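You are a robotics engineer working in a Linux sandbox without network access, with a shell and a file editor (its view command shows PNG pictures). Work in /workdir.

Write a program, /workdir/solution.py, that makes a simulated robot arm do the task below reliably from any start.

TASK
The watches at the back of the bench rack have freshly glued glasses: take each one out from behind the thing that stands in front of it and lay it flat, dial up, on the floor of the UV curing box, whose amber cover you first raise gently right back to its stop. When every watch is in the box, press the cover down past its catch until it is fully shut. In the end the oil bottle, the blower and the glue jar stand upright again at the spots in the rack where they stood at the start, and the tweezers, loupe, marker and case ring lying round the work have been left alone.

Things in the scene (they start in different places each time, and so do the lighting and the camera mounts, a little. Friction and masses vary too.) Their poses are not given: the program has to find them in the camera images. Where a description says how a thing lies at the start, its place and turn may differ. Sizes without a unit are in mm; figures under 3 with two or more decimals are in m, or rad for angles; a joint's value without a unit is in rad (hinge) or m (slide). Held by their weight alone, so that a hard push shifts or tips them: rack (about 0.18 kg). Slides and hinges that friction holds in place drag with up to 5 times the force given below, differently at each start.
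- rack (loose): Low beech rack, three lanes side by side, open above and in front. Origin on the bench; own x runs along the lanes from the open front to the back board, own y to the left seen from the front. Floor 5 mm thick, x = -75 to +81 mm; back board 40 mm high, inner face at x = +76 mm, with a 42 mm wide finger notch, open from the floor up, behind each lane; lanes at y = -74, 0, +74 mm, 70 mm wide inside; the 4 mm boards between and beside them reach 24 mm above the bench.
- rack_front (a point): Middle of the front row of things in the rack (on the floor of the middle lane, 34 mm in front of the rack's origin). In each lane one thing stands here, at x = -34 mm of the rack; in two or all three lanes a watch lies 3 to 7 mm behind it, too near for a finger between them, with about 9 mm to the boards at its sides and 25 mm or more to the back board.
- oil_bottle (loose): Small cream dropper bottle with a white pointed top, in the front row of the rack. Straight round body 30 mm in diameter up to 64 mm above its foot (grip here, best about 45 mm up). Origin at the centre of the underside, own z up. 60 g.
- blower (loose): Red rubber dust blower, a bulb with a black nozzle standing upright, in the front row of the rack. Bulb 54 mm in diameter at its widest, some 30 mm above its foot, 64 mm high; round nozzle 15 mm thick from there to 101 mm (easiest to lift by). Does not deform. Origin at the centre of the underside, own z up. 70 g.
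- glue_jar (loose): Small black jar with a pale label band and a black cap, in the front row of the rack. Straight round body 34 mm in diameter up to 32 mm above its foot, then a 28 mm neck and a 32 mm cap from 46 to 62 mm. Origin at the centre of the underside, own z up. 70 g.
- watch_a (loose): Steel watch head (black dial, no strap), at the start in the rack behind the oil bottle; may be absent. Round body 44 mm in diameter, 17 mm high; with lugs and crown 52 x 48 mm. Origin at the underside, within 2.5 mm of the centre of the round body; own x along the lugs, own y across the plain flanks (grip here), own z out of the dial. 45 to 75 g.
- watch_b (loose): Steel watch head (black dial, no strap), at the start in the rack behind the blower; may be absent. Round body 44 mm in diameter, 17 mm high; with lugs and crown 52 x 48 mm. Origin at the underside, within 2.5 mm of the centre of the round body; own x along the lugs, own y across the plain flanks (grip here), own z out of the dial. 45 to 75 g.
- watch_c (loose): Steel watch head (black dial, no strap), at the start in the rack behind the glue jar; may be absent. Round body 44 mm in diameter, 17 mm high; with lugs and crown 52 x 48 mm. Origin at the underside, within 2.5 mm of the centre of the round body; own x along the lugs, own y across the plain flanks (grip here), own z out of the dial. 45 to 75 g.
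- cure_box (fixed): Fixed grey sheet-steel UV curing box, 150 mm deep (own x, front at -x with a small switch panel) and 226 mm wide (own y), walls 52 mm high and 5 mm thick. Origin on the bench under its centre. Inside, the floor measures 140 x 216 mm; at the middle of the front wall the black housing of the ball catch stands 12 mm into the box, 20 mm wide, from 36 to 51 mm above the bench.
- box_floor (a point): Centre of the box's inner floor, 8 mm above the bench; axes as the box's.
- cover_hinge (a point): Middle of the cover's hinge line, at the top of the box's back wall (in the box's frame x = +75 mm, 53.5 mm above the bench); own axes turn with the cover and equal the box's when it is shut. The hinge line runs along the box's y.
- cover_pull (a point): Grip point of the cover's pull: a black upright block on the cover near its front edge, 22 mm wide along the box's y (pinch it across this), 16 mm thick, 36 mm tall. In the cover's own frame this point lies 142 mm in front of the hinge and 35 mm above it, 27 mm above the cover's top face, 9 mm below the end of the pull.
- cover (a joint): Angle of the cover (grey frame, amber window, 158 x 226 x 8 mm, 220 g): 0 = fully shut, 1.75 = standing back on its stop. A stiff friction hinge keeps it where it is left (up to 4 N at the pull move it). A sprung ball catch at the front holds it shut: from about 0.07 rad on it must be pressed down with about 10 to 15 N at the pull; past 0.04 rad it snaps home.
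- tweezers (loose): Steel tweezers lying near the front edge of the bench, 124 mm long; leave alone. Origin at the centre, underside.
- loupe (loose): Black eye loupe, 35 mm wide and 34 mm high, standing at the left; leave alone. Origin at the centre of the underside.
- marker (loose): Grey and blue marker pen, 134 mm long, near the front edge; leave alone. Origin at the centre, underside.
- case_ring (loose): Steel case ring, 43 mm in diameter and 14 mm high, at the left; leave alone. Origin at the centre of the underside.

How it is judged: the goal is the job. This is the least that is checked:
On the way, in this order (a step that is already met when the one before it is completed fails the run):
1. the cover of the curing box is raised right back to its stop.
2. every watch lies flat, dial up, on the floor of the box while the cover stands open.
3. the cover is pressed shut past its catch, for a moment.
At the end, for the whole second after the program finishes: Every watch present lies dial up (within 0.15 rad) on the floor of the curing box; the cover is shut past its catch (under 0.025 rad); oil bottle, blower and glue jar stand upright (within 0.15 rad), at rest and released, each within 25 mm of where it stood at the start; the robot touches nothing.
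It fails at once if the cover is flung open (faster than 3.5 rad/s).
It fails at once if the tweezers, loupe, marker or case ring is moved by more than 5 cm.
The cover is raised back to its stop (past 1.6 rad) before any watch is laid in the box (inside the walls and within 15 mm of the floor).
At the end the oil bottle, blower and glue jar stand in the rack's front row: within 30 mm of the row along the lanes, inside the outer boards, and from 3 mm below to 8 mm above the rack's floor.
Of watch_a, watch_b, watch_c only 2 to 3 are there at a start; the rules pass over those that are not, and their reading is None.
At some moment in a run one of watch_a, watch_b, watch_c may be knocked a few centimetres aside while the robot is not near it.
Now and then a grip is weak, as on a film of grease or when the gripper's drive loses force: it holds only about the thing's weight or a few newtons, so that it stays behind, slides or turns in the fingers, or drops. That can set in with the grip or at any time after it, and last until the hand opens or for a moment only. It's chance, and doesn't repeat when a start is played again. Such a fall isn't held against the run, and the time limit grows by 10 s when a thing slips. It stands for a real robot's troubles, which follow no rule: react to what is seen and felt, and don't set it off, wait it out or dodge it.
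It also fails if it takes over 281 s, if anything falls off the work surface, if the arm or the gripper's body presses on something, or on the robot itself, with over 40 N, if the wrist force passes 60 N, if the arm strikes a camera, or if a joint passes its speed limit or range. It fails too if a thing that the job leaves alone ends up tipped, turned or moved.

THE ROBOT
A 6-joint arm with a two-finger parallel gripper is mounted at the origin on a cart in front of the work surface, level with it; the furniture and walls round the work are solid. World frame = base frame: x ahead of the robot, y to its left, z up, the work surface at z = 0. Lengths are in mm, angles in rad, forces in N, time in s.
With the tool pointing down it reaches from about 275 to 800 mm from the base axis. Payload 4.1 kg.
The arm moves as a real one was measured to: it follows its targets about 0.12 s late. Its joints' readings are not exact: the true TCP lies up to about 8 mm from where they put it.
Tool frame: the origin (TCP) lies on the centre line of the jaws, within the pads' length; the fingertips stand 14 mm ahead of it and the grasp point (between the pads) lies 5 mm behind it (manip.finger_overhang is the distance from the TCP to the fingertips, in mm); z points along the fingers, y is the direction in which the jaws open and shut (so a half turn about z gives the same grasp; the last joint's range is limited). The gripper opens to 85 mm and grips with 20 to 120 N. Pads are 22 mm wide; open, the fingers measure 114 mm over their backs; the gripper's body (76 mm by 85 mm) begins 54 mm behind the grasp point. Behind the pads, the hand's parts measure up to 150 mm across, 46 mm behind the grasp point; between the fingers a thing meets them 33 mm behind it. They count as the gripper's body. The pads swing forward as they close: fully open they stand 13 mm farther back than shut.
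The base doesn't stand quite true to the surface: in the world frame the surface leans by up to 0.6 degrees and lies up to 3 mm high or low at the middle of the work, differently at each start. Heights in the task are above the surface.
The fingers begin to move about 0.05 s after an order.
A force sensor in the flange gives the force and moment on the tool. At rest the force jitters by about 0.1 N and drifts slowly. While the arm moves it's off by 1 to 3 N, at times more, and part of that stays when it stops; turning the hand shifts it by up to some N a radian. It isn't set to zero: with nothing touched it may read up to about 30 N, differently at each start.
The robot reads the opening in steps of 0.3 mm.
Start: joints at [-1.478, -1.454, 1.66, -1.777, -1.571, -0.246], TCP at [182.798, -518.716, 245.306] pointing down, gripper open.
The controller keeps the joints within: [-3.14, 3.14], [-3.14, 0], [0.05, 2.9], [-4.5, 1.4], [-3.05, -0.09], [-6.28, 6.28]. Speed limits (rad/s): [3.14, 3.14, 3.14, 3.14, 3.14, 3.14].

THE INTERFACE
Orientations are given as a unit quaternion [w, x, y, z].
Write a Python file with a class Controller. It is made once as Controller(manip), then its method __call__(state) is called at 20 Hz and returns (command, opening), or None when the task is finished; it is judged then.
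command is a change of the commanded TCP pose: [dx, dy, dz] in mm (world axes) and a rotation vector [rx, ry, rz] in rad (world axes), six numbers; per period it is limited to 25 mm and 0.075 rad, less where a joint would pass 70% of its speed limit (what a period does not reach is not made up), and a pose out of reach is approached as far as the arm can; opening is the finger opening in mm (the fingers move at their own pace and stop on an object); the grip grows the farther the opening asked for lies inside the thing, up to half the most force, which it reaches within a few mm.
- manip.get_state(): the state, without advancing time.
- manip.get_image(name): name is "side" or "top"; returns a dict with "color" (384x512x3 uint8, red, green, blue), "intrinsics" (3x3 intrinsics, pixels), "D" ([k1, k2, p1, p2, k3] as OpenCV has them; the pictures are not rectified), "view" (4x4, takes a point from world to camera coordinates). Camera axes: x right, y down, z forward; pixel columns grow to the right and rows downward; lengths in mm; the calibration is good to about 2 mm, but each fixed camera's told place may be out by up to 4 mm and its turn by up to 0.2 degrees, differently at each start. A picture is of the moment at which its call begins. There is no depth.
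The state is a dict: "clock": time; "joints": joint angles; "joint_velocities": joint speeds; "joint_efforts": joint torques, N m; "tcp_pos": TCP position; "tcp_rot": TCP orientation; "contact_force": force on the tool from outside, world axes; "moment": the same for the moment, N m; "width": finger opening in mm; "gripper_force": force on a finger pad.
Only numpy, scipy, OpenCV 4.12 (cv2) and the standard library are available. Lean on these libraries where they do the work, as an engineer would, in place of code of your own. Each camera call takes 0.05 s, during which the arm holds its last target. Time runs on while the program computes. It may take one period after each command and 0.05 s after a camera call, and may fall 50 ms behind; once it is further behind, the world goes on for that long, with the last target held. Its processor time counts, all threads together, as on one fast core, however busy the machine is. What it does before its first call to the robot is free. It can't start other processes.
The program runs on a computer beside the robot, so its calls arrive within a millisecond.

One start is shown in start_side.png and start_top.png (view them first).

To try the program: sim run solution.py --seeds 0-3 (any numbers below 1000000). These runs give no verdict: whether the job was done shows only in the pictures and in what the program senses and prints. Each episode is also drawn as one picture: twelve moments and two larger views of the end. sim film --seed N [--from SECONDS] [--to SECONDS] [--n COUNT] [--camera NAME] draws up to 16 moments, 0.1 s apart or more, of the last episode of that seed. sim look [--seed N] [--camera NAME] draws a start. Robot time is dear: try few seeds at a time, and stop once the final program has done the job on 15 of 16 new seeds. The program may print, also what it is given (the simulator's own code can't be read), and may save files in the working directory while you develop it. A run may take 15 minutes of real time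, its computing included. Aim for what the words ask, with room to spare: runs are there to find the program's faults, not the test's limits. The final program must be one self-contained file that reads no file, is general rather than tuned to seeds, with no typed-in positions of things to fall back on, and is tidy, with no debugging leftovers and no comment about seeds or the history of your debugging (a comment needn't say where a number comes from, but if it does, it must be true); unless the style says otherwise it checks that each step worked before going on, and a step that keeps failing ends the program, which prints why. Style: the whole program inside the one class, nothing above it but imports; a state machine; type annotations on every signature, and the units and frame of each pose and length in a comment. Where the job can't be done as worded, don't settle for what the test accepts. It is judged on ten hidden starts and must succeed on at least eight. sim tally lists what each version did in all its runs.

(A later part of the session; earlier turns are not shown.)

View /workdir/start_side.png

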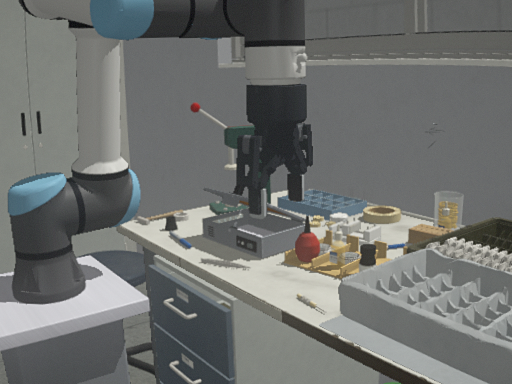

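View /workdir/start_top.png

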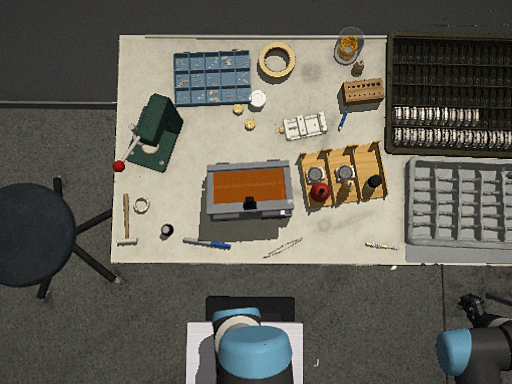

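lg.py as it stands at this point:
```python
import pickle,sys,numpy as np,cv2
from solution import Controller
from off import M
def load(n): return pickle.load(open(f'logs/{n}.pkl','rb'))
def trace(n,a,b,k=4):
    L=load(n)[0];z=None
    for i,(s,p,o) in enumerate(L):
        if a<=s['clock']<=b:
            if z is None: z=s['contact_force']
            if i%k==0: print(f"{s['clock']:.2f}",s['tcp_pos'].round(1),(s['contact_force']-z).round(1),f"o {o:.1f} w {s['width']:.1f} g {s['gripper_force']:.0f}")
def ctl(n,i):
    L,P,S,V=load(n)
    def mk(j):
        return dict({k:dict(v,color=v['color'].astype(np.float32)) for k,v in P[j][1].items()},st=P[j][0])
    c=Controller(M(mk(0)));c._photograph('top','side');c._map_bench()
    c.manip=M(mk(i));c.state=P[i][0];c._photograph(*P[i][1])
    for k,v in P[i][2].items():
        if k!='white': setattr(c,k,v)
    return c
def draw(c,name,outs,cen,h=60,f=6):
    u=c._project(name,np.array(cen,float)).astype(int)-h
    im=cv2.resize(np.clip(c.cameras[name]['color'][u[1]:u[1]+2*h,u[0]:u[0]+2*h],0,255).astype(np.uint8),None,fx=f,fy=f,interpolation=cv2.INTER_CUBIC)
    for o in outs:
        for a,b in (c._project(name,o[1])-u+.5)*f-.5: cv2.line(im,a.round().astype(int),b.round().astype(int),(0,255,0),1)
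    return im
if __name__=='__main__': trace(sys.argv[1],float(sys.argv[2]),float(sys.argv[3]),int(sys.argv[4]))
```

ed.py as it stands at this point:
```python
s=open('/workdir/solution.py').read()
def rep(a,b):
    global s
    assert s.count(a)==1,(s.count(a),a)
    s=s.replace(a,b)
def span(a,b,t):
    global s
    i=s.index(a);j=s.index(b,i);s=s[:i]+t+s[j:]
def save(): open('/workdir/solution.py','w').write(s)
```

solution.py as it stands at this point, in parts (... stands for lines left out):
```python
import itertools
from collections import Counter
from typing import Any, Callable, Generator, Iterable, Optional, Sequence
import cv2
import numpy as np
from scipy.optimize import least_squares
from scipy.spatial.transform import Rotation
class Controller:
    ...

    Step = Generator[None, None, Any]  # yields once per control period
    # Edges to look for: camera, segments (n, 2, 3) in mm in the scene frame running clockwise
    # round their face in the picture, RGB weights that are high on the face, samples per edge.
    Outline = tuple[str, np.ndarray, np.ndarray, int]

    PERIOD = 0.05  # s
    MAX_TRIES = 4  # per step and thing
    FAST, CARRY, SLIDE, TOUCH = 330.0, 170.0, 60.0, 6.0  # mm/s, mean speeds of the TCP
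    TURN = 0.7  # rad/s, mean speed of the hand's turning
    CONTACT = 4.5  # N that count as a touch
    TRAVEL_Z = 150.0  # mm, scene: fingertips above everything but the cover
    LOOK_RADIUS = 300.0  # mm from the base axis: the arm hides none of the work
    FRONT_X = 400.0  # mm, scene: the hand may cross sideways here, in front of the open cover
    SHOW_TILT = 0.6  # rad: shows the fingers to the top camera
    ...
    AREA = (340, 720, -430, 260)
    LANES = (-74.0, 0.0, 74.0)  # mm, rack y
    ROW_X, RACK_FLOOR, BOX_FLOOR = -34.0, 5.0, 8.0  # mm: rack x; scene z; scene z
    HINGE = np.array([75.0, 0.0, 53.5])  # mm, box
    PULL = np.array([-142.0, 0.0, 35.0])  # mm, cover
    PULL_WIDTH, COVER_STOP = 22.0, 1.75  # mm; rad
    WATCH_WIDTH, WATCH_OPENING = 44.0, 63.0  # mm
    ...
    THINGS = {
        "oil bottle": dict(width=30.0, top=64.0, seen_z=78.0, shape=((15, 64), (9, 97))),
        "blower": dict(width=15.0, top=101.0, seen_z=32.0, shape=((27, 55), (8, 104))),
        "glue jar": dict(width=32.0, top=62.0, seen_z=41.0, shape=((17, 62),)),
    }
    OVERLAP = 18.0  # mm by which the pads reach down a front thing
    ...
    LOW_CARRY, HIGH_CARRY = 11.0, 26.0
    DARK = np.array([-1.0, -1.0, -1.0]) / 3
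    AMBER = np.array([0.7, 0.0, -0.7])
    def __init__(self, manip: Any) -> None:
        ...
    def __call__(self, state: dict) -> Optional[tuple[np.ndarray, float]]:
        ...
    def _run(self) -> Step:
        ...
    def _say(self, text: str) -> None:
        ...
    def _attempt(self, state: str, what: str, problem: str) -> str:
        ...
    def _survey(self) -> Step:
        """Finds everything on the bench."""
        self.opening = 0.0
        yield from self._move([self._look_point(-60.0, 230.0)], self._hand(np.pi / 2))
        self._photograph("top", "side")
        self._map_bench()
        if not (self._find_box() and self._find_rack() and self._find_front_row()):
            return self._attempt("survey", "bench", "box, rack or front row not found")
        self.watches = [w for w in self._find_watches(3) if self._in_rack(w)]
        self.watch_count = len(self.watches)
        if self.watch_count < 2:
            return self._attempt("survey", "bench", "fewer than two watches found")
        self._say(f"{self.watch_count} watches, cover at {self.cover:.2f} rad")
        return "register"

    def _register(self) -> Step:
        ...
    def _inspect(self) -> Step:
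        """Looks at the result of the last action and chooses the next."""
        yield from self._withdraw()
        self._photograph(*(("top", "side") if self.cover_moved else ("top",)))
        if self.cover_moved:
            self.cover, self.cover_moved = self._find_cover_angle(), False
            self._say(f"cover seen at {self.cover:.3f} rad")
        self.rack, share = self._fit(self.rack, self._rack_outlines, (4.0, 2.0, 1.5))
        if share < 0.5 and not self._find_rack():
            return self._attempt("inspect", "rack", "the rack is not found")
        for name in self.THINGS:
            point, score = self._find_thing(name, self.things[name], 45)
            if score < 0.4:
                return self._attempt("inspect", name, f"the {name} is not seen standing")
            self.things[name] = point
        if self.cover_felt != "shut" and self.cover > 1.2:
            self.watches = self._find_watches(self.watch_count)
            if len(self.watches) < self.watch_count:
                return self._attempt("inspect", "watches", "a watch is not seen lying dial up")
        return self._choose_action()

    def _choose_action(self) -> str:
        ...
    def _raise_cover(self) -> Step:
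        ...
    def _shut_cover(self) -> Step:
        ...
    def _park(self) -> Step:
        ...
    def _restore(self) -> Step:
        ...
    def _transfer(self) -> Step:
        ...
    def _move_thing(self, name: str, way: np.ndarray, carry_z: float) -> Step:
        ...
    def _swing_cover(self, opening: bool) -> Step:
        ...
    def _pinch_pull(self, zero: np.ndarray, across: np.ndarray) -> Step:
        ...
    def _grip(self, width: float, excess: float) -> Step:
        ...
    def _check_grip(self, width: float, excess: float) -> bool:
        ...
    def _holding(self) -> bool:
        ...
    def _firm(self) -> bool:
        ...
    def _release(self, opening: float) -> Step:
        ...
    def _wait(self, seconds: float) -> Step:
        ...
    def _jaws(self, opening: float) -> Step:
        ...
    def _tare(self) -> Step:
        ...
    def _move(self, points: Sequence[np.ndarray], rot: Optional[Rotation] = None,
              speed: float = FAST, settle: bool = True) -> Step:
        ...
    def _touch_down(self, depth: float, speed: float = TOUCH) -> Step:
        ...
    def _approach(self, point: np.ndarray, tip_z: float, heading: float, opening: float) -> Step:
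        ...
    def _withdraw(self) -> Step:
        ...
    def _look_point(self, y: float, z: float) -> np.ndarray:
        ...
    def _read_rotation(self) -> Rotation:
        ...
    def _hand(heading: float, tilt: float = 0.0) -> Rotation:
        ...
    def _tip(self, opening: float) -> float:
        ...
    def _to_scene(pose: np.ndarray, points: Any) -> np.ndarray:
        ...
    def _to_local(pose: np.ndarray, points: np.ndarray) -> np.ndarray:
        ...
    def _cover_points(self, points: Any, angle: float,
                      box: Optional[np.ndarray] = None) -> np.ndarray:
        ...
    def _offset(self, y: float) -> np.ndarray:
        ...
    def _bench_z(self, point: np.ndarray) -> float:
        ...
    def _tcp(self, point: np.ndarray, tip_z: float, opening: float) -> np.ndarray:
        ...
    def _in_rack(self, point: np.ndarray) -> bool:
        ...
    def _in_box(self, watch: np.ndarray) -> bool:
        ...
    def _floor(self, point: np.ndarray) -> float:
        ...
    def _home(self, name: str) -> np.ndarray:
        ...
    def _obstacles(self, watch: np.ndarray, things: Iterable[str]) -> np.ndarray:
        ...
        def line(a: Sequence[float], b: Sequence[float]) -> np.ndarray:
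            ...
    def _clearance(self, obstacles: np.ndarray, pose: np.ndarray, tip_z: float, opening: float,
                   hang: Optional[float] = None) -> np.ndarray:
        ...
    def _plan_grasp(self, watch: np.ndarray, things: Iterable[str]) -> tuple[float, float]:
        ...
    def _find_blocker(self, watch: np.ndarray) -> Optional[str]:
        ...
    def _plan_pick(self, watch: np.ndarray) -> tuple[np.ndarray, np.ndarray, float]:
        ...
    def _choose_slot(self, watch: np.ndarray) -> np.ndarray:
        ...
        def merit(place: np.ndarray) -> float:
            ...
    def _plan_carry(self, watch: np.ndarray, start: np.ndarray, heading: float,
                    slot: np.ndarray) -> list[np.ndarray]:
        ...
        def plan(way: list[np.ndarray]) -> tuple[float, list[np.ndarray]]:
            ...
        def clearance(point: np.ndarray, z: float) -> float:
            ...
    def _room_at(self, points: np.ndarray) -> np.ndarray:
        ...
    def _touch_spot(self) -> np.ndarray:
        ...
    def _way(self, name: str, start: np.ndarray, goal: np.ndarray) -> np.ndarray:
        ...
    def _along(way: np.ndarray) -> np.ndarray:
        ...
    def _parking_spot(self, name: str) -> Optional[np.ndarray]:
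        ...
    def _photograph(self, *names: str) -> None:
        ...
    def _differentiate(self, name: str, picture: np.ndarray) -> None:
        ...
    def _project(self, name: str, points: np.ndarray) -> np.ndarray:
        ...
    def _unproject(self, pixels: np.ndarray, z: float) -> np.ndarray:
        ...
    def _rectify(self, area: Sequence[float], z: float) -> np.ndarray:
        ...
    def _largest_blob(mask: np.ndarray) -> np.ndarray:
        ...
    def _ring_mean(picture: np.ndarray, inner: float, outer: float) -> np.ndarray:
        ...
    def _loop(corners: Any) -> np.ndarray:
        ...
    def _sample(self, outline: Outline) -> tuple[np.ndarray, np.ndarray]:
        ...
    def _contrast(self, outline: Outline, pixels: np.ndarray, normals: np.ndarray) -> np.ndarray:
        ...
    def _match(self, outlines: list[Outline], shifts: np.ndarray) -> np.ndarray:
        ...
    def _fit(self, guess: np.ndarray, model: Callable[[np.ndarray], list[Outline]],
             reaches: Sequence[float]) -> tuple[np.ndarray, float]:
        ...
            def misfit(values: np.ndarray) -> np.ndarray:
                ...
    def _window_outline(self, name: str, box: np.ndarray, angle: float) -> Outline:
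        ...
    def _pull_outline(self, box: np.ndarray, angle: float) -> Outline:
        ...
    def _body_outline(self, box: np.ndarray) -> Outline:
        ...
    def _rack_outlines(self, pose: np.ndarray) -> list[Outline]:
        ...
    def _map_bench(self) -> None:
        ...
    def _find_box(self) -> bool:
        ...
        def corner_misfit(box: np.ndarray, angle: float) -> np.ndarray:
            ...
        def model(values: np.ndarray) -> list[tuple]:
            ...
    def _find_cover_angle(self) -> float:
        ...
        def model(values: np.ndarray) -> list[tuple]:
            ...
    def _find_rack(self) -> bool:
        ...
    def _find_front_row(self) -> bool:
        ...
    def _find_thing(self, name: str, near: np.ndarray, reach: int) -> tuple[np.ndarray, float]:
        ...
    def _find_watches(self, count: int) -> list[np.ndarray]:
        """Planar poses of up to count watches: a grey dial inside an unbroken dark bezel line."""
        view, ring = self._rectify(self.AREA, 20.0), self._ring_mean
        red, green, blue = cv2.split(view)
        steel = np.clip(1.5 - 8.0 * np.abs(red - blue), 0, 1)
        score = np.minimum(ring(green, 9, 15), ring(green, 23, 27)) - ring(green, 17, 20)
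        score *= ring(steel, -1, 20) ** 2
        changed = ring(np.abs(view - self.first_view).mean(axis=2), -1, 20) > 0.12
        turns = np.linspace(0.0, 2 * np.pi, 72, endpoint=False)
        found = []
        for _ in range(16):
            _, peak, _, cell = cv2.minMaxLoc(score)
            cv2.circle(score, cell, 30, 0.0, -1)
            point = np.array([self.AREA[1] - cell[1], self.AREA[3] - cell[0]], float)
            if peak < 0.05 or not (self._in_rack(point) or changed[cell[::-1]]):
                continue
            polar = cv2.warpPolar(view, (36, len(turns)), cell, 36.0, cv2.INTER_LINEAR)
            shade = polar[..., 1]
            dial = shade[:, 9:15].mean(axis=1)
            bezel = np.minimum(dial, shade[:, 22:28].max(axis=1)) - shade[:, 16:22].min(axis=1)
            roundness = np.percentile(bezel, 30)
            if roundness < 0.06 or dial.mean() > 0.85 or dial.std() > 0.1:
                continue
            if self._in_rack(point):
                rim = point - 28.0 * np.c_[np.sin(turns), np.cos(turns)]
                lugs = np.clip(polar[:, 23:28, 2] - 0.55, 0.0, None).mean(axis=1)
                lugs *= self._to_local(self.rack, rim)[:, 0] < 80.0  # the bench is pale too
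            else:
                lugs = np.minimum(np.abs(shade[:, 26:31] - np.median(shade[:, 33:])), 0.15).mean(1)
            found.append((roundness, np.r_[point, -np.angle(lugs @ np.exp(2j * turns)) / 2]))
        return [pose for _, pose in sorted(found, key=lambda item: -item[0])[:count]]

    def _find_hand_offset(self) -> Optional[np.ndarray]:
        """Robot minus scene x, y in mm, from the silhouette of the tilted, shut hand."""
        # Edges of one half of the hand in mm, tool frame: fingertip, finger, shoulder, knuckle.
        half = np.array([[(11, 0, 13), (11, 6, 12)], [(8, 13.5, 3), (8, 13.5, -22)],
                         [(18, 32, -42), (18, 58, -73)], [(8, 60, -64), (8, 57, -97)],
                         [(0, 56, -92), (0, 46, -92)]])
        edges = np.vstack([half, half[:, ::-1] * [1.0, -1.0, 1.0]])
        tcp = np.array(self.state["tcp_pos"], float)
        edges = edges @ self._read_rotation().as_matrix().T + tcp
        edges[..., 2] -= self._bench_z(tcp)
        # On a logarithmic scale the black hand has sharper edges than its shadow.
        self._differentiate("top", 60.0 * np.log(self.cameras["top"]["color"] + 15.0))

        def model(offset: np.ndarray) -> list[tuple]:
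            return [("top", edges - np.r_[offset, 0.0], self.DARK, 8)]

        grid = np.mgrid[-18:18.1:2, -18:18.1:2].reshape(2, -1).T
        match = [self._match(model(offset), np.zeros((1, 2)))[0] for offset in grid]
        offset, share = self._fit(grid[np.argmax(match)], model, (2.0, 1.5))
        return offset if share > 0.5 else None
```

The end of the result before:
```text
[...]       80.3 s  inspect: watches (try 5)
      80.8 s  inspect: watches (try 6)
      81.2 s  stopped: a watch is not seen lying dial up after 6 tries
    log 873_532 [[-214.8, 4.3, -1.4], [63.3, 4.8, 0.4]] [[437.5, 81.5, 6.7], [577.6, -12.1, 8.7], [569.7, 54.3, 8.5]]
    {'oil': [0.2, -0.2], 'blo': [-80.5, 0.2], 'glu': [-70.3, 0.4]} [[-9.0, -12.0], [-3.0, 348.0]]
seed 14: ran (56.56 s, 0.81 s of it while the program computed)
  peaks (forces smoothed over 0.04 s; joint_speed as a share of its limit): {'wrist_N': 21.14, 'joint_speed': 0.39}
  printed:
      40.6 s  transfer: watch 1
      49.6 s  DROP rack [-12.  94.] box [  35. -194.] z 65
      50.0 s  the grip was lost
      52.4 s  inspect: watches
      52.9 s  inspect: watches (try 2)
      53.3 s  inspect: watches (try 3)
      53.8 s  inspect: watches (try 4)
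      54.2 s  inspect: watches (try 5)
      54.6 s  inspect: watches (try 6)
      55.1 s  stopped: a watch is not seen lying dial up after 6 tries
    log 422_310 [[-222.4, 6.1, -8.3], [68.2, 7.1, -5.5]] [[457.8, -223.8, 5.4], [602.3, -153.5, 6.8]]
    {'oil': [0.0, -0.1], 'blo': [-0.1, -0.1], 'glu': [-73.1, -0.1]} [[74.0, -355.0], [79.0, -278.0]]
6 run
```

```bash
cd /workdir; cat > last.py <<'E'
from lg import *
T=[]
for n,xy in (('384_84',('r',10,-35)),('441_385',('b',20,-105)),('270_700',('b',8,-53)),('873_532',('b',1,126)),('422_310',('r',-12,94))):
    c=ctl(n,len(load(n)[1])-1);p=c._to_scene(c.rack if xy[0]=='r' else c.box,xy[1:]).round()
    T.append(cv2.resize(np.clip(c._rectify((p[0]-100,p[0]+100,p[1]-100,p[1]+100),20)*190,0,255).astype(np.uint8),None,fx=3,fy=3,interpolation=cv2.INTER_CUBIC))
T.append(T[0]*0)
cv2.imwrite('z.png',np.vstack([np.hstack(T[:3]),np.hstack(T[3:])])[...,::-1])
E
python3 last.py
```

View /workdir/z.png

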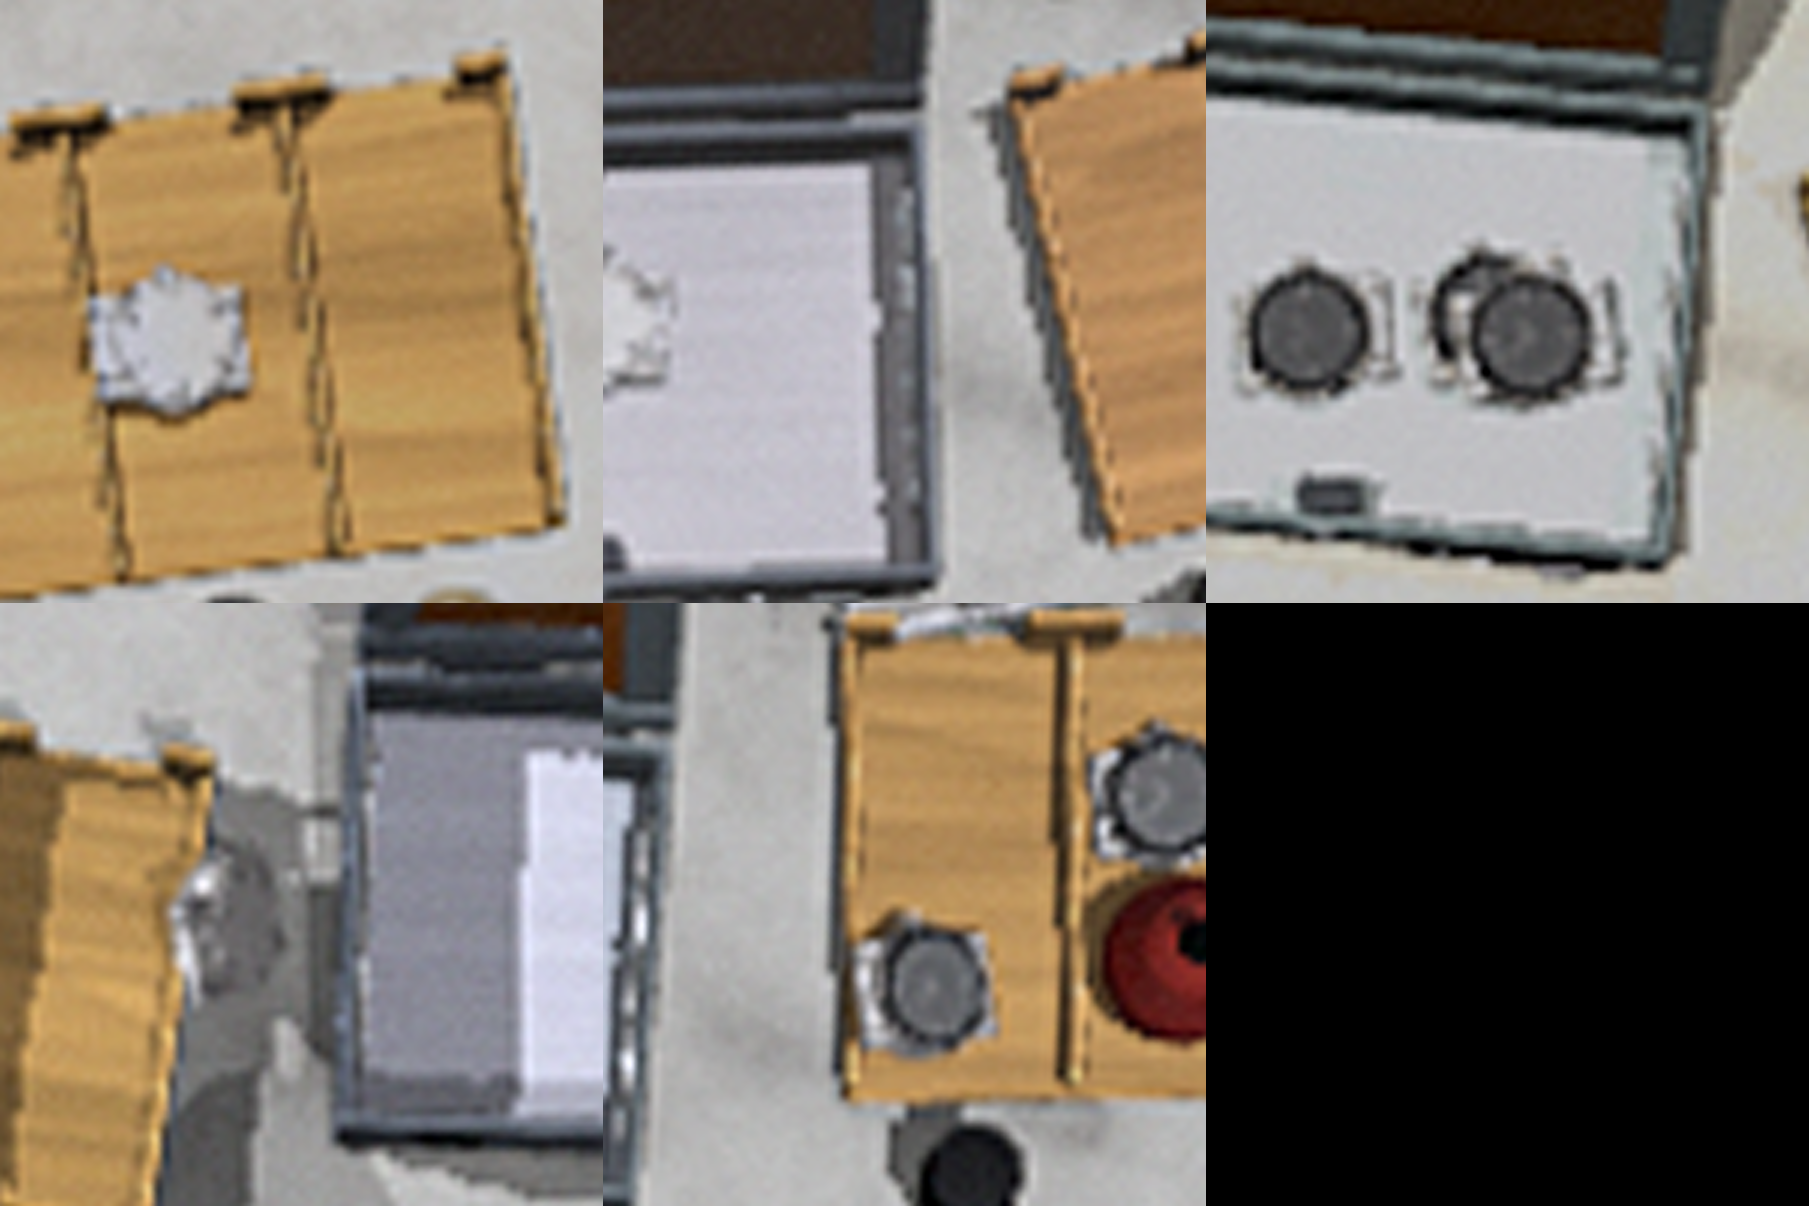

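```bash
cd /workdir; cat > wd.py <<'E'
from lg import *
import glob,os,inspect,textwrap,solution
src=textwrap.dedent(inspect.getsource(Controller._find_watches))
src=src.replace("        if roundness <","        OUT.append((point,peak,roundness,dial.mean(),dial.std(),changed[cell[::-1]]))\n        if roundness <").replace("peak < 0.05","peak < 0.02")
OUT=[];g=dict(vars(solution),OUT=OUT);exec(src,g)
def run(n,i):
    c=ctl(n,i);OUT.clear();W=g['_find_watches'](c,9);return c,W
if __name__=='__main__':
    np.set_printoptions(precision=2,suppress=True)
    for n in('422_310','873_532','270_700','384_84'):
        c,W=run(n,len(load(n)[1])-1);print(n)
        for o in OUT: print('  ',c._to_local(c.rack,o[0]).round(),np.array(o[1:],float))
    A=[];B=[]
    for f in glob.glob('old/*.pkl'):
        n='../'+f[:-4];L,P,S,V=load(n)
        for i in range(3,len(P)-1,2):
            if 'top' not in P[i][1]: continue
            c,W=run(n,i);T=(P[i+1][2]['watches'])
            for o in OUT: (A if any(np.linalg.norm(w[:2]-o[0])<6 for w in T) else B).append(o[1:5])
    A=np.array(A);B=np.array(B);print(len(A),A.min(0),A.max(0));print(len(B),B[np.argsort(-B[:,1])[:15]])
E
python3 wd.py
```

```text
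422_310
   [ 10. -70.] [0.33 0.31 0.58 0.03 0.  ]
   [23.  6.] [0.31 0.3  0.59 0.02 0.  ]
   [-39.  98.] [0.13 0.04 0.62 0.21 1.  ]
   [-241.  134.] [0.09 0.02 0.62 0.32 1.  ]
   [-242.   89.] [0.09 0.01 0.79 0.24 1.  ]
   [-239.  357.] [0.09 0.17 0.69 0.13 1.  ]
873_532
   [  42. -287.] [0.34 0.31 0.61 0.04 1.  ]
   [10. 71.] [0.32 0.29 0.61 0.04 0.  ]
   [-183. -289.] [0.11 0.14 0.74 0.25 1.  ]
   [  94. -175.] [0.1  0.01 0.66 0.09 1.  ]
   [-115. -199.] [0.1  0.01 0.83 0.02 1.  ]
   [-146. -181.] [0.1  0.02 0.84 0.06 1.  ]
   [ -33. -360.] [ 0.09 -0.    0.77  0.24  1.  ]
   [  51. -150.] [0.09 0.02 0.64 0.13 1.  ]
270_700
   [ 66. 215.] [0.21 0.22 0.45 0.02 1.  ]
   [ 94. 283.] [0.17 0.2  0.44 0.02 1.  ]
   [ 99. 156.] [0.15 0.   0.88 0.14 1.  ]
   [196. 321.] [ 0.13 -0.    0.66  0.32  1.  ]
   [ 31. 272.] [0.12 0.   0.89 0.15 1.  ]
   [ 55. 319.] [0.1  0.   0.94 0.12 1.  ]
   [-61. 398.] [0.1  0.12 0.71 0.19 1.  ]
   [ 72. 168.] [0.09 0.01 0.9  0.15 1.  ]
384_84
   [ -43. -440.] [0.22 0.22 0.45 0.02 1.  ]
   [ -38. -375.] [0.2  0.2  0.44 0.02 1.  ]
   [-109. -461.] [0.16 0.   0.75 0.23 1.  ]
   [ -93. -272.] [0.15 0.   0.79 0.22 1.  ]
   [ -46. -474.] [0.14 0.03 0.67 0.28 1.  ]
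   [-92. 170.] [ 0.13 -0.    0.79  0.33  1.  ]
   [  22. -281.] [0.13 0.01 0.74 0.24 1.  ]
   [   3. -477.] [0.11 0.01 0.63 0.32 1.  ]
   [ -93. -239.] [0.11 0.   0.89 0.19 1.  ]
   [-147. -125.] [ 0.11 -0.06  0.8   0.09  1.  ]
261 [0.1  0.13 0.42 0.01] [0.39 0.39 0.65 0.06]
384 [[0.11 0.25 0.73 0.12]
 [0.15 0.23 0.67 0.1 ]
 [0.16 0.17 0.64 0.21]
 [0.12 0.14 0.71 0.21]
 [0.1  0.12 0.72 0.1 ]
 [0.1  0.1  0.8  0.18]
 [0.09 0.07 0.53 0.03]
 [0.12 0.06 0.84 0.15]
 [0.1  0.06 0.82 0.21]
 [0.1  0.05 0.55 0.1 ]
 [0.12 0.05 0.84 0.15]
 [0.13 0.05 0.77 0.24]
 [0.14 0.05 0.77 0.23]
 [0.12 0.04 0.73 0.32]
 [0.13 0.04 0.76 0.24]]
```

```bash
cd /workdir; python3 - <<'E'
from ed import *
rep("if roundness < 0.06 or dial.mean() > 0.85 or dial.std() > 0.1:","if roundness < 0.09 or dial.mean() > 0.8 or dial.std() > 0.08:")
rep('''    def _find_hand_offset(''','''    def _find_leaning_watch(self) -> list[np.ndarray]:
        """The planar pose, if there is one, of a watch that leans on a board of the rack: its
        bezel line is broken, but it is a grey patch on the beech that nothing else explains."""
        red, green, blue = cv2.split(self._rectify(self.AREA, 22.0))
        steel = np.clip(1.5 - 8.0 * np.abs(red - blue), 0, 1)
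        points = [self.AREA[1], self.AREA[3]] - np.moveaxis(np.indices(steel.shape), 0, -1)
        inside = np.all(np.abs(self._to_local(self.rack, points)) < [75.0, 112.0], axis=2)
        score = self._ring_mean(steel * inside, -1, 25) * (self._ring_mean(green, -1, 14) < 0.8)
        for known in (*self.watches, *self.things.values()):
            score[np.linalg.norm(points - known[:2], axis=2) < 36.0] = 0.0
        _, best, _, cell = cv2.minMaxLoc(score)
        return [np.r_[points[cell[::-1]], self.rack[2]]] if best > 0.65 else []

    def _find_hand_offset(''')
rep('''            if len(self.watches) < self.watch_count:
''','''            if len(self.watches) < self.watch_count:
                self.watches += self._find_leaning_watch()
            if len(self.watches) < self.watch_count:
''')
rep("MAX_TRIES = 4","MAX_TRIES = 6")
save()
E
python3 - <<'E'
from lg import *
for n in('422_310','873_532','270_700','384_84','441_385'):
    c=ctl(n,len(load(n)[1])-1);c.watches=c._find_watches(3);W=c._find_leaning_watch();print(n,len(c.watches),[c._to_local(c.rack,w) for w in W])
    if W: c.watches+=W;print(c._plan_grasp(W[0],c.THINGS),c.rack[2],c._find_blocker(W[0]))
E
cat solution.py; awk 'length>100' solution.py
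```

```text
422_310 2 [array([-40.91,  89.79])]
(np.float64(-0.2893688634386403), np.float64(-4.171708102287491)) 0.010631136561359717 glue jar
873_532 2 []
270_700 2 []
384_84 2 []
441_385 2 []
import itertools
from collections import Counter
from typing import Any, Callable, Generator, Iterable, Optional, Sequence

import cv2
import numpy as np
from scipy.optimize import least_squares
from scipy.spatial.transform import Rotation


class Controller:
    """Raises the cover, moves the watches from the rack into the box and shuts the cover.

    A state machine: each state is a generator that yields once per control period and returns
    the name of the next state. Every action leads back to "inspect", which looks at the bench,
    sees what the action achieved and chooses the next one.

    Lengths are in mm, angles in rad, forces in N, times in s. The frames are
      robot: the world frame as the arm's readings give it;
      scene: x, y as the top camera gives them, z above the bench;
      rack, box, cover: the things' own frames; tool: the gripper's frame.
    A planar pose is (x, y, yaw) in the scene frame. A heading is the direction in which the jaws
    open, as an angle from the x axis.
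    """

    Step = Generator[None, None, Any]  # yields once per control period
    # Edges to look for: camera, segments (n, 2, 3) in mm in the scene frame running clockwise
    # round their face in the picture, RGB weights that are high on the face, samples per edge.
    Outline = tuple[str, np.ndarray, np.ndarray, int]

    PERIOD = 0.05  # s
    MAX_TRIES = 6  # per step and thing
    FAST, CARRY, SLIDE, TOUCH = 330.0, 170.0, 60.0, 6.0  # mm/s, mean speeds of the TCP
    TURN = 0.7  # rad/s, mean speed of the hand's turning
    CONTACT = 4.5  # N that count as a touch
    TRAVEL_Z = 150.0  # mm, scene: fingertips above everything but the cover
    LOOK_RADIUS = 300.0  # mm from the base axis: the arm hides none of the work
    FRONT_X = 400.0  # mm, scene: the hand may cross sideways here, in front of the open cover
    SHOW_TILT = 0.6  # rad: shows the fingers to the top camera
    # The part of the bench that is searched: x min, x max, y min, y max in mm, scene.
    AREA = (340, 720, -430, 260)

    LANES = (-74.0, 0.0, 74.0)  # mm, rack y
    ROW_X, RACK_FLOOR, BOX_FLOOR = -34.0, 5.0, 8.0  # mm: rack x; scene z; scene z
    HINGE = np.array([75.0, 0.0, 53.5])  # mm, box
    PULL = np.array([-142.0, 0.0, 35.0])  # mm, cover
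    PULL_WIDTH, COVER_STOP = 22.0, 1.75  # mm; rad
    WATCH_WIDTH, WATCH_OPENING = 44.0, 63.0  # mm
    # Front things, mm in their own frames. width, top: the part that is gripped; seen_z: height
    # of the feature that the camera finds; shape: (radius, height) of cylinders that enclose it.
    THINGS = {
        "oil bottle": dict(width=30.0, top=64.0, seen_z=78.0, shape=((15, 64), (9, 97))),
        "blower": dict(width=15.0, top=101.0, seen_z=32.0, shape=((27, 55), (8, 104))),
        "glue jar": dict(width=32.0, top=62.0, seen_z=41.0, shape=((17, 62),)),
    }
    OVERLAP = 18.0  # mm by which the pads reach down a front thing
    # Scene z in mm of a carried front thing's foot. At the greater one it clears the edge of the
    # rack's floor for as long as the pads have any hold of it.
    LOW_CARRY, HIGH_CARRY = 11.0, 26.0
    DARK = np.array([-1.0, -1.0, -1.0]) / 3
    AMBER = np.array([0.7, 0.0, -0.7])

    def __init__(self, manip: Any) -> None:
        self.manip = manip
        self.state: dict = manip.get_state()
        self.pos = np.array(self.state["tcp_pos"], float)  # commanded TCP, mm, robot
        self.rot = self._read_rotation()  # commanded orientation, robot
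        self.sent = (self.pos.copy(), self.rot)  # the pose that the arm was last told
        self.opening = 85.0  # mm, commanded
        self.min_width = 0.0  # mm: a narrower reading means that the grip is lost
        self.cameras: dict[str, dict] = {}
        self.white = np.ones(3, np.float32)  # the bench's colour
        self.first_view = np.zeros(0)  # rectified picture of AREA at the start
        self.room = np.zeros(0)  # over AREA: mm to the nearest thing lying on the bench
        self.side_shift = np.zeros(2)  # px, error of the side camera against the top one
        self.touches: list[np.ndarray] = []  # points of the bench's surface, mm, robot
        self.offsets: list[np.ndarray] = []  # (scene y, robot minus scene x and y), mm
        self.box = np.zeros(3)  # planar pose
        self.rack = np.zeros(3)  # planar pose
        self.cover = 0.0  # rad
        self.cover_moved = False  # since it was last measured
        self.cover_felt: Optional[str] = None  # the stop that the hand last felt: "open", "shut"
        self.things: dict[str, np.ndarray] = {}  # x, y in mm, scene
        self.homes: dict[str, np.ndarray] = {}  # x, y in mm, rack
        self.order = list(self.THINGS)  # for putting back: the last one parked goes first
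        self.watch_count = 0
        self.watches: list[np.ndarray] = []  # planar poses; the yaw is the flanks' heading
        self.subject: Any = None  # what the next action works on
        self.tries: Counter = Counter()
        self.machine = self._run()

    def __call__(self, state: dict) -> Optional[tuple[np.ndarray, float]]:
        self.state = state
        try:
            next(self.machine)
        except StopIteration:
            return None
        pos, rot = self.sent
        self.sent = (self.pos.copy(), self.rot)
        return np.r_[self.pos - pos, (self.rot * rot.inv()).as_rotvec()], self.opening

    # ------------------------------------------------------------------ states

    def _run(self) -> Step:
        states = {
            "survey": self._survey, "register": self._register, "inspect": self._inspect,
            "raise cover": self._raise_cover, "park": self._park, "transfer": self._transfer,
            "restore": self._restore, "shut cover": self._shut_cover,
        }
        name = "survey"
        while name in states:
            name = yield from states[name]()
        self._say(name)

    def _say(self, text: str) -> None:
        print(f"{self.state['clock']:6.1f} s  {text}")

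    def _attempt(self, state: str, what: str, problem: str) -> str:
        """The state to go to, or the end of the program if this step keeps failing."""
        self.tries[state, what] += 1
        count = self.tries[state, what]
        if count > self.MAX_TRIES:
            return f"stopped: {problem} after {self.MAX_TRIES} tries"
        self._say(f"{state}: {what}" + (f" (try {count})" if count > 1 else ""))
        return state

    def _survey(self) -> Step:
        """Finds everything on the bench."""
        self.opening = 0.0
        yield from self._move([self._look_point(-60.0, 230.0)], self._hand(np.pi / 2))
        self._photograph("top", "side")
        self._map_bench()
        if not (self._find_box() and self._find_rack() and self._find_front_row()):
            return self._attempt("survey", "bench", "box, rack or front row not found")
        self.watches = [w for w in self._find_watches(3) if self._in_rack(w)]
        self.watch_count = len(self.watches)
        if self.watch_count < 2:
            return self._attempt("survey", "bench", "fewer than two watches found")
        self._say(f"{self.watch_count} watches, cover at {self.cover:.2f} rad")
        return "register"

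    def _register(self) -> Step:
        """Ties the robot frame to the scene: touches the bench, shows the hand to the camera."""
        spot = self._touch_spot()
        yield from self._move([np.r_[spot, 150.0], np.r_[spot, 15.0 + self._tip(0.0)]])
        height = yield from self._touch_down(30.0)
        if height is None:
            yield from self._move([np.r_[spot, 150.0]])
            return self._attempt("register", "bench", "the bench was not felt")
        self.touches = [np.r_[spot, height - self._tip(0.0)]]
        self.offsets = []
        yield from self._move([np.r_[spot, 150.0]], settle=False)
        above_pull = self._cover_points(self.PULL, self.cover)[2] + 65.0
        for pose, z in ((self.rack, 150.0), (self.box, above_pull)):
            point = np.array([max(410.0, pose[0] - 130.0), pose[1], z])  # mm, robot
            path = [np.r_[self.pos[:2], z], point]
            yield from self._move(path, self._hand(np.pi / 2, self.SHOW_TILT))
            self._photograph("top")
            offset = self._find_hand_offset()
            if offset is None:
                yield from self._withdraw()
                return self._attempt("register", "hand", "the hand was not found by the camera")
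            self.offsets.append(np.r_[point[1], offset])
        self.offsets.sort(key=lambda row: row[0])
        return self._attempt("raise cover", "cover", "the cover is not open")

    def _inspect(self) -> Step:
        """Looks at the result of the last action and chooses the next."""
        yield from self._withdraw()
        self._photograph(*(("top", "side") if self.cover_moved else ("top",)))
        if self.cover_moved:
            self.cover, self.cover_moved = self._find_cover_angle(), False
            self._say(f"cover seen at {self.cover:.3f} rad")
        self.rack, share = self._fit(self.rack, self._rack_outlines, (4.0, 2.0, 1.5))
        if share < 0.5 and not self._find_rack():
            return self._attempt("inspect", "rack", "the rack is not found")
        for name in self.THINGS:
            point, score = self._find_thing(name, self.things[name], 45)
            if score < 0.4:
                return self._attempt("inspect", name, f"the {name} is not seen standing")
            self.things[name] = point
        if self.cover_felt != "shut" and self.cover > 1.2:
            self.watches = self._find_watches(self.watch_count)
            if len(self.watches) < self.watch_count:
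                self.watches += self._find_leaning_watch()
            if len(self.watches) < self.watch_count:
                return self._attempt("inspect", "watches", "a watch is not seen lying dial up")
        return self._choose_action()

    def _choose_action(self) -> str:
        waiting = [w for w in self.watches if not self._in_box(w)]
        if waiting and not (self.cover_felt == "open" and self.cover > 1.68):
            return self._attempt("raise cover", "cover", "the cover is not at its stop")
        away = [name for name in self.order
                if np.linalg.norm(self.things[name] - self._home(name)) > 10.0]
        if waiting:
            # Nearest first: the later watches can then be carried low, over emptied lanes.
            watch = min(waiting, key=lambda w: abs(self._to_local(self.box, w)[1]))
            blocker = self._find_blocker(watch)
            if blocker is None:
                self.subject = watch
                number = self.watch_count - len(waiting) + 1
                return self._attempt("transfer", f"watch {number}", "a watch is not in the box")
            if self._parking_spot(blocker) is not None:
                self.subject = blocker
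                return self._attempt("park", blocker, f"the {blocker} is still in the way")
            away = [name for name in away
                    if all(np.linalg.norm(w[:2] - self._home(name)) > 72.0 for w in waiting)]
            if not away:
                return f"stopped: there is no room on the bench for the {blocker}"
        if away:
            self.subject = away[0]
            return self._attempt("restore", away[0], f"the {away[0]} is not back in its place")
        if not (self.cover_felt == "shut" and self.cover < 0.03):
            return self._attempt("shut cover", "cover", "the cover is not shut")
        return "done: the watches are in the shut box and the front row is back in place"

    def _raise_cover(self) -> Step:
        yield from self._swing_cover(opening=True)
        return "inspect"

    def _shut_cover(self) -> Step:
        yield from self._swing_cover(opening=False)
        return "inspect"

    def _park(self) -> Step:
        """Draws a front thing out of its lane and stands it on the bench. It is carried just off
        the floor unless the way leads over something."""
        name = self.subject
        way = self._way(name, self.things[name], self._parking_spot(name))
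        points = self._along(way)
        points = points[self._to_local(self.rack, points)[:, 0] < -95.0]
        clear = np.all(self._room_at(points) > 19.0)
        self.order.remove(name)
        self.order.insert(0, name)
        yield from self._move_thing(name, way, self.LOW_CARRY if clear else self.HIGH_CARRY)
        return "inspect"

    def _restore(self) -> Step:
        """Puts a front thing back where it stood."""
        name = self.subject
        way = self._way(name, self.things[name], self._home(name))
        yield from self._move_thing(name, way, self.HIGH_CARRY)
        return "inspect"

    def _transfer(self) -> Step:
        """Takes a watch by its flanks and lays it on the floor of the box."""
        watch = self.subject
        heading = self._plan_grasp(watch, self.THINGS)[0]
        floor, wide = self._floor(watch), self.WATCH_OPENING
        grasp, free, hover = self._plan_pick(watch)
        slot = self._choose_slot(watch)
        path = self._plan_carry(watch, free, heading, slot)

        yield from self._approach(grasp, floor + hover, heading, wide)
        height = yield from self._touch_down(hover + 8.0)
        if height is None or height > self._tcp(grasp, floor, wide)[2] + 6.0:
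            self._say("the fingers did not reach the floor beside the watch")
            return "inspect"
        self.touches.append(np.r_[self.pos[:2], height - self._tip(wide) - floor])
        grip_z = height + 2.5 + self._tip(self.WATCH_WIDTH) - self._tip(wide)  # mm, robot
        yield from self._move([np.r_[self.pos[:2], grip_z]])
        if not (yield from self._grip(self.WATCH_WIDTH, 15.0)):
            return "inspect"

        width = self.state["width"]
        yield from self._move([self._tcp(free, floor + 5.0, width)])
        if self._firm():
            points = [self._tcp(point, point[2], width) for point in path]
            above_floor = self._tcp(slot, self.BOX_FLOOR + 16.0, width)
            if ((yield from self._move(points[:1], speed=self.CARRY / 2, settle=False))
                    and (yield from self._move(points[1:], self._hand(self.box[2]), self.CARRY))
                    and (yield from self._move([above_floor], speed=self.CARRY / 2))):
                yield from self._touch_down(22.0)
        yield from self._release(width + 10.0)
        return "inspect"

    # ------------------------------------------------------------------ actions

    def _move_thing(self, name: str, way: np.ndarray, carry_z: float) -> Step:
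        """Takes a front thing along way (x, y in mm, scene) with its foot at scene z carry_z."""
        width, top = self.THINGS[name]["width"], self.THINGS[name]["top"]
        start, grip = self.things[name], top - self.OVERLAP  # fingertips above its foot, mm
< truncated lines 290-822 >
...  def _match(self, outlines: list[Outline], shifts: np.ndarray) -> np.ndarray:
        """How well the outlines lie on edges, from -1 to 1, for each of shifts (m, 2) in px."""
        rows = []
        for outline in outlines:
            pixels, normals = self._sample(outline)
            rows.append(self._contrast(outline, pixels[:, None] + shifts, normals))
        return np.clip(np.vstack(rows) / 25.0, -1.0, 1.0).mean(axis=0)

    def _fit(self, guess: np.ndarray, model: Callable[[np.ndarray], list[Outline]],
             reaches: Sequence[float]) -> tuple[np.ndarray, float]:
        """Refines a model's parameters against edges within each of reaches (px) in turn.
        Also returns the share of its outline that lies on an edge."""
        share = 0.0
        for reach in reaches:
            steps = np.arange(-reach, reach + 0.01, 0.125)
            found = []
            for outline in model(guess):
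                pixels, normals = self._sample(outline)
                contrast = self._contrast(
                    outline, pixels[:, None] + normals[:, None] * steps[:, None], normals)
                peak = contrast.argmax(axis=1)
                weight = np.clip(contrast.max(axis=1) / 20.0, 0.0, 1.0)
                weight *= (peak > 0) & (peak < len(steps) - 1)
                found.append((pixels + normals * steps[peak, None], normals, weight))
            edges, normals, weights = (np.concatenate(part) for part in zip(*found))

            def misfit(values: np.ndarray) -> np.ndarray:
                pixels = np.vstack([self._sample(outline)[0] for outline in model(values)])
                return ((pixels - edges) * normals).sum(axis=1) * weights

            result = least_squares(misfit, guess, loss="soft_l1", f_scale=0.4, x_scale="jac",
                                   ftol=1e-4, max_nfev=15)
            guess, share = result.x, np.mean((weights > 0.4) & (np.abs(result.fun) < 0.8))
        return guess, share

    def _window_outline(self, name: str, box: np.ndarray, angle: float) -> Outline:
        """The amber window's rim on the face of the cover that the camera sees."""
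        rim = np.array([(-29, 94.5, 7), (-29, -94.5, 7), (-128, -94.5, 7), (-128, 94.5, 7)])
        corners = self._cover_points(rim, angle, box)
        if cv2.contourArea(self._project(name, corners).astype(np.float32), True) < 0:
            corners = self._cover_points(rim[::-1] * [1.0, 1.0, 0.0], angle, box)
        return name, self._loop(corners), self.AMBER, 16

    def _pull_outline(self, box: np.ndarray, angle: float) -> Outline:
        """The pull's silhouette from the robot's right."""
        corners = [(-149, 10, 18), (-149, 10, 44), (-135, -10, 44), (-135, -10, 18)]
        return "side", self._loop(self._cover_points(corners, angle, box))[:3], self.DARK, 10

    def _body_outline(self, box: np.ndarray) -> Outline:
        """The box's silhouette from the robot's right, and its switch panel."""
        corners = [(75, -113, 52), (75, -113, 0), (-75, -113, 0), (-75, 113, 0), (-75, 113, 52),
                   (0, 113, 52)]
        panel = [(-76, -98, 12.5), (-76, -26, 12.5), (-76, -26, 38.5), (-76, -98, 38.5)]
        edges = np.vstack([self._loop(corners)[:-1], self._loop(panel)])
        return "side", self._to_scene(box, edges), self.DARK, 8

    def _rack_outlines(self, pose: np.ndarray) -> list[Outline]:
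        """The rack's silhouette from above: a side shows its foot or the top of its board."""
        eye = self._to_local(pose, np.linalg.inv(self.cameras["top"]["view"])[:3, 3])
        left, right = (0.0 if eye[1] * side > 113.0 else 24.0 for side in (1, -1))
        edges = [((-75, 113, left), (76, 113, left)), ((76, -113, right), (-75, -113, right))]
        for y in self.LANES:
            edges += [((-75, y - 35, 0), (-75, y + 35, 0)), ((81, y + 18, 5), (81, y - 18, 5))]
        return [("top", self._to_scene(pose, edges), self.AMBER, 10)]

    # ------------------------------------------------------------------ finding things

    def _map_bench(self) -> None:
        """Measures the bench's colour and maps the thin things that lie on it."""
        self.white = np.ones(3, np.float32)
        view = self._rectify(self.AREA, 0.0)
        self.white = np.median(view[-90:-10].reshape(-1, 3), axis=0)
        self.first_view = self._rectify(self.AREA, 20.0)
        grey = (view / self.white).mean(axis=2)
        closed = cv2.morphologyEx(cv2.GaussianBlur(grey, (0, 0), 1.0), cv2.MORPH_CLOSE,
                                  cv2.getStructuringElement(cv2.MORPH_ELLIPSE, (21, 21)))
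        thin = cv2.GaussianBlur(closed - grey, (0, 0), 2.0) > 0.075
        _, labels, stats, _ = cv2.connectedComponentsWithStats(thin.astype(np.uint8))
        taken = thin & (stats[labels, cv2.CC_STAT_AREA] > 25)
        taken[-3:] = True
        self.room = cv2.distanceTransform((~taken).astype(np.uint8), cv2.DIST_L2, 5)

    def _find_box(self) -> bool:
        """Finds the amber window from above, then fits box and cover to both pictures."""
        red, green, blue = cv2.split(self.cameras["top"]["color"])
        amber = (red - blue > 40) & (green < 0.66 * red) & (green - blue > 0.12 * red)
        blob = self._largest_blob(
            cv2.morphologyEx(amber.astype(np.uint8), cv2.MORPH_OPEN, np.ones((5, 5))))
        if len(blob) < 600:
            return False
        quad = cv2.approxPolyN(cv2.convexHull(blob.astype(np.int32)), 4).reshape(4, 2)
        spokes = quad - quad.mean(axis=0)
        quad = quad[np.argsort(np.arctan2(spokes[:, 1], spokes[:, 0]))]

        def corner_misfit(box: np.ndarray, angle: float) -> np.ndarray:
            corners = self._window_outline("top", box, angle)[1][:, 0]
            return (self._project("top", corners) - quad).ravel()

        self.side_shift = np.zeros(2)
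        shifts = np.mgrid[-6:6.1, -6:6.1].reshape(2, -1).T
        box = np.r_[self._unproject(quad.mean(axis=0), 90.0)[0], 0.0]
        guesses = []
        for angle in np.arange(0.0, 1.0, 0.015):
            rough = least_squares(corner_misfit, box, args=(angle,), method="lm", max_nfev=12)
            box = rough.x
            match = self._match([self._body_outline(box), self._pull_outline(box, angle)], shifts)
            guesses.append((match.max() - 0.004 * rough.cost,
                            np.r_[box, angle, shifts[match.argmax()]]))

        def model(values: np.ndarray) -> list[tuple]:
            box, angle, self.side_shift = values[:3], values[3], values[4:].copy()
            back = self._cover_points([[(0, 113, 8), (0, -113, 8)]], angle, box)
            return [self._window_outline("top", box, angle), ("top", back, self.DARK, 16),
                    self._body_outline(box), self._pull_outline(box, angle)]

        values, share = self._fit(max(guesses, key=lambda g: g[0])[1], model, (2.5, 2.0, 1.5))
        self.box, self.cover, self.side_shift = values[:3], values[3], values[4:]
        return share > 0.5

    def _find_cover_angle(self) -> float:
        """The cover's angle, with the box where it was found."""
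        def model(values: np.ndarray) -> list[tuple]:
            angle = values[0]
            side = (self._pull_outline(self.box, angle) if angle < 0.9
                    else self._window_outline("side", self.box, angle))
            return [self._window_outline("top", self.box, angle), side]

        angles = np.arange(-0.04, 1.85, 0.005)
        match = [self._match(model([angle]), np.zeros((1, 2)))[0] for angle in angles]
        return float(angles[np.argmax(match)])

    def _find_rack(self) -> bool:
        red, green, blue = cv2.split(cv2.GaussianBlur(self.cameras["top"]["color"], (0, 0), 0.7))
        beech = (red - blue > 0.3 * red) & (green > 0.62 * red) & (red > 0.55 * self.white[0])
        blob = self._largest_blob(
            cv2.morphologyEx(beech.astype(np.uint8), cv2.MORPH_CLOSE, np.ones((3, 3))))
        if len(blob) < 1200:
            return False
        centre, _, degrees = cv2.minAreaRect(self._unproject(blob, 10.0).astype(np.float32))
        pose = np.r_[centre, (np.radians(degrees) + np.pi / 4) % (np.pi / 2) - np.pi / 4]
        pose[:2] = self._to_scene(pose, [-5.0, 0.0])
        self.rack, share = self._fit(pose, self._rack_outlines, (4.0, 2.0, 1.5))
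        return share > 0.5

    def _find_front_row(self) -> bool:
        """Finds which thing stands in which lane, and exactly where."""
        spots = self._to_scene(self.rack, [(self.ROW_X, y) for y in self.LANES])
        found = [[self._find_thing(name, spot, 10) for spot in spots] for name in self.THINGS]
        row = max(([finds[lane] for finds, lane in zip(found, order)]
                   for order in itertools.permutations(range(3))),
                  key=lambda finds: sum(score for _, score in finds))
        for name, (point, _) in zip(self.THINGS, row):
            self.things[name], self.homes[name] = point, self._to_local(self.rack, point)
        return min(score for _, score in row) > 0.4

    def _find_thing(self, name: str, near: np.ndarray, reach: int) -> tuple[np.ndarray, float]:
        """A front thing's x, y (mm, scene) within reach mm of near, and a score up to 1."""
        margin, ring = 36, self._ring_mean
        half = reach + margin
        area = (near[0] - half, near[0] + half, near[1] - half, near[1] + half)
        shifts = np.moveaxis(half - np.indices((2 * half + 1, 2 * half + 1)), 0, -1)
        floor = self._floor(near)
        red, green, blue = cv2.split(self._rectify(area, floor + self.THINGS[name]["seen_z"]))
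        if name == "blower":  # the red bulb
            look = np.clip(4.0 * (red - green - 1.5 * np.abs(green - blue)) / (red + 0.05), 0, 1)
            score = ring(look, 16, 26) - ring(look, 28, 33)
        elif name == "glue jar":  # the black cap and shoulder
            look = np.clip((0.55 - red) / 0.2, 0, 1) * np.clip(1.5 - 8.0 * (red - blue), 0, 1)
            score = ring(look, -1, 16) - ring(look, 19, 23)
        else:  # in the rack the white top stands out, on the bench the yellow body round it
            look = (np.clip((blue / (red + 0.05) - 0.5) / 0.35, 0, 1)
                    * np.clip((blue - 0.35) / 0.3, 0, 1))
            top = ring(look, 3, 8)
            red, _, blue = cv2.split(self._rectify(area, floor + 38.0))
            yellow = np.clip(((red - blue) / (red + 0.05) - 0.08) / 0.15, 0, 1)
            body = ring(yellow, -1, 15) - ring(yellow, 20, 24) + 0.4 * (top - 0.3)
            x = self._to_local(self.rack, near + shifts)[..., 0]
            score = np.where(x > -80.0, top - ring(look, 10, 14), body)
        score = (score - 0.002 * np.linalg.norm(shifts, axis=2))[margin:-margin, margin:-margin]
        _, best, _, cell = cv2.minMaxLoc(score)
        return near + reach - np.array(cell[::-1]), best

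    def _find_watches(self, count: int) -> list[np.ndarray]:
        """Planar poses of up to count watches: a grey dial inside an unbroken dark bezel line."""
        view, ring = self._rectify(self.AREA, 20.0), self._ring_mean
        red, green, blue = cv2.split(view)
        steel = np.clip(1.5 - 8.0 * np.abs(red - blue), 0, 1)
        score = np.minimum(ring(green, 9, 15), ring(green, 23, 27)) - ring(green, 17, 20)
        score *= ring(steel, -1, 20) ** 2
        changed = ring(np.abs(view - self.first_view).mean(axis=2), -1, 20) > 0.12
        turns = np.linspace(0.0, 2 * np.pi, 72, endpoint=False)
        found = []
        for _ in range(16):
            _, peak, _, cell = cv2.minMaxLoc(score)
            cv2.circle(score, cell, 30, 0.0, -1)
            point = np.array([self.AREA[1] - cell[1], self.AREA[3] - cell[0]], float)
            if peak < 0.05 or not (self._in_rack(point) or changed[cell[::-1]]):
                continue
            polar = cv2.warpPolar(view, (36, len(turns)), cell, 36.0, cv2.INTER_LINEAR)
            shade = polar[..., 1]
            dial = shade[:, 9:15].mean(axis=1)
            bezel = np.minimum(dial, shade[:, 22:28].max(axis=1)) - shade[:, 16:22].min(axis=1)
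            roundness = np.percentile(bezel, 30)
            if roundness < 0.09 or dial.mean() > 0.8 or dial.std() > 0.08:
                continue
            if self._in_rack(point):
                rim = point - 28.0 * np.c_[np.sin(turns), np.cos(turns)]
                lugs = np.clip(polar[:, 23:28, 2] - 0.55, 0.0, None).mean(axis=1)
                lugs *= self._to_local(self.rack, rim)[:, 0] < 80.0  # the bench is pale too
            else:
                lugs = np.minimum(np.abs(shade[:, 26:31] - np.median(shade[:, 33:])), 0.15).mean(1)
            found.append((roundness, np.r_[point, -np.angle(lugs @ np.exp(2j * turns)) / 2]))
        return [pose for _, pose in sorted(found, key=lambda item: -item[0])[:count]]

    def _find_leaning_watch(self) -> list[np.ndarray]:
        """The planar pose, if there is one, of a watch that leans on a board of the rack: its
        bezel line is broken, but it is a grey patch on the beech that nothing else explains."""
        red, green, blue = cv2.split(self._rectify(self.AREA, 22.0))
        steel = np.clip(1.5 - 8.0 * np.abs(red - blue), 0, 1)
        points = [self.AREA[1], self.AREA[3]] - np.moveaxis(np.indices(steel.shape), 0, -1)
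        inside = np.all(np.abs(self._to_local(self.rack, points)) < [75.0, 112.0], axis=2)
        score = self._ring_mean(steel * inside, -1, 25) * (self._ring_mean(green, -1, 14) < 0.8)
        for known in (*self.watches, *self.things.values()):
            score[np.linalg.norm(points - known[:2], axis=2) < 36.0] = 0.0
        _, best, _, cell = cv2.minMaxLoc(score)
        return [np.r_[points[cell[::-1]], self.rack[2]]] if best > 0.65 else []

    def _find_hand_offset(self) -> Optional[np.ndarray]:
        """Robot minus scene x, y in mm, from the silhouette of the tilted, shut hand."""
        # Edges of one half of the hand in mm, tool frame: fingertip, finger, shoulder, knuckle.
        half = np.array([[(11, 0, 13), (11, 6, 12)], [(8, 13.5, 3), (8, 13.5, -22)],
                         [(18, 32, -42), (18, 58, -73)], [(8, 60, -64), (8, 57, -97)],
                         [(0, 56, -92), (0, 46, -92)]])
        edges = np.vstack([half, half[:, ::-1] * [1.0, -1.0, 1.0]])
        tcp = np.array(self.state["tcp_pos"], float)
        edges = edges @ self._read_rotation().as_matrix().T + tcp
        edges[..., 2] -= self._bench_z(tcp)
        # On a logarithmic scale the black hand has sharper edges than its shadow.
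        self._differentiate("top", 60.0 * np.log(self.cameras["top"]["color"] + 15.0))

        def model(offset: np.ndarray) -> list[tuple]:
            return [("top", edges - np.r_[offset, 0.0], self.DARK, 8)]

        grid = np.mgrid[-18:18.1:2, -18:18.1:2].reshape(2, -1).T
        match = [self._match(model(offset), np.zeros((1, 2)))[0] for offset in grid]
        offset, share = self._fit(grid[np.argmax(match)], model, (2.0, 1.5))
        return offset if share > 0.5 else None
```

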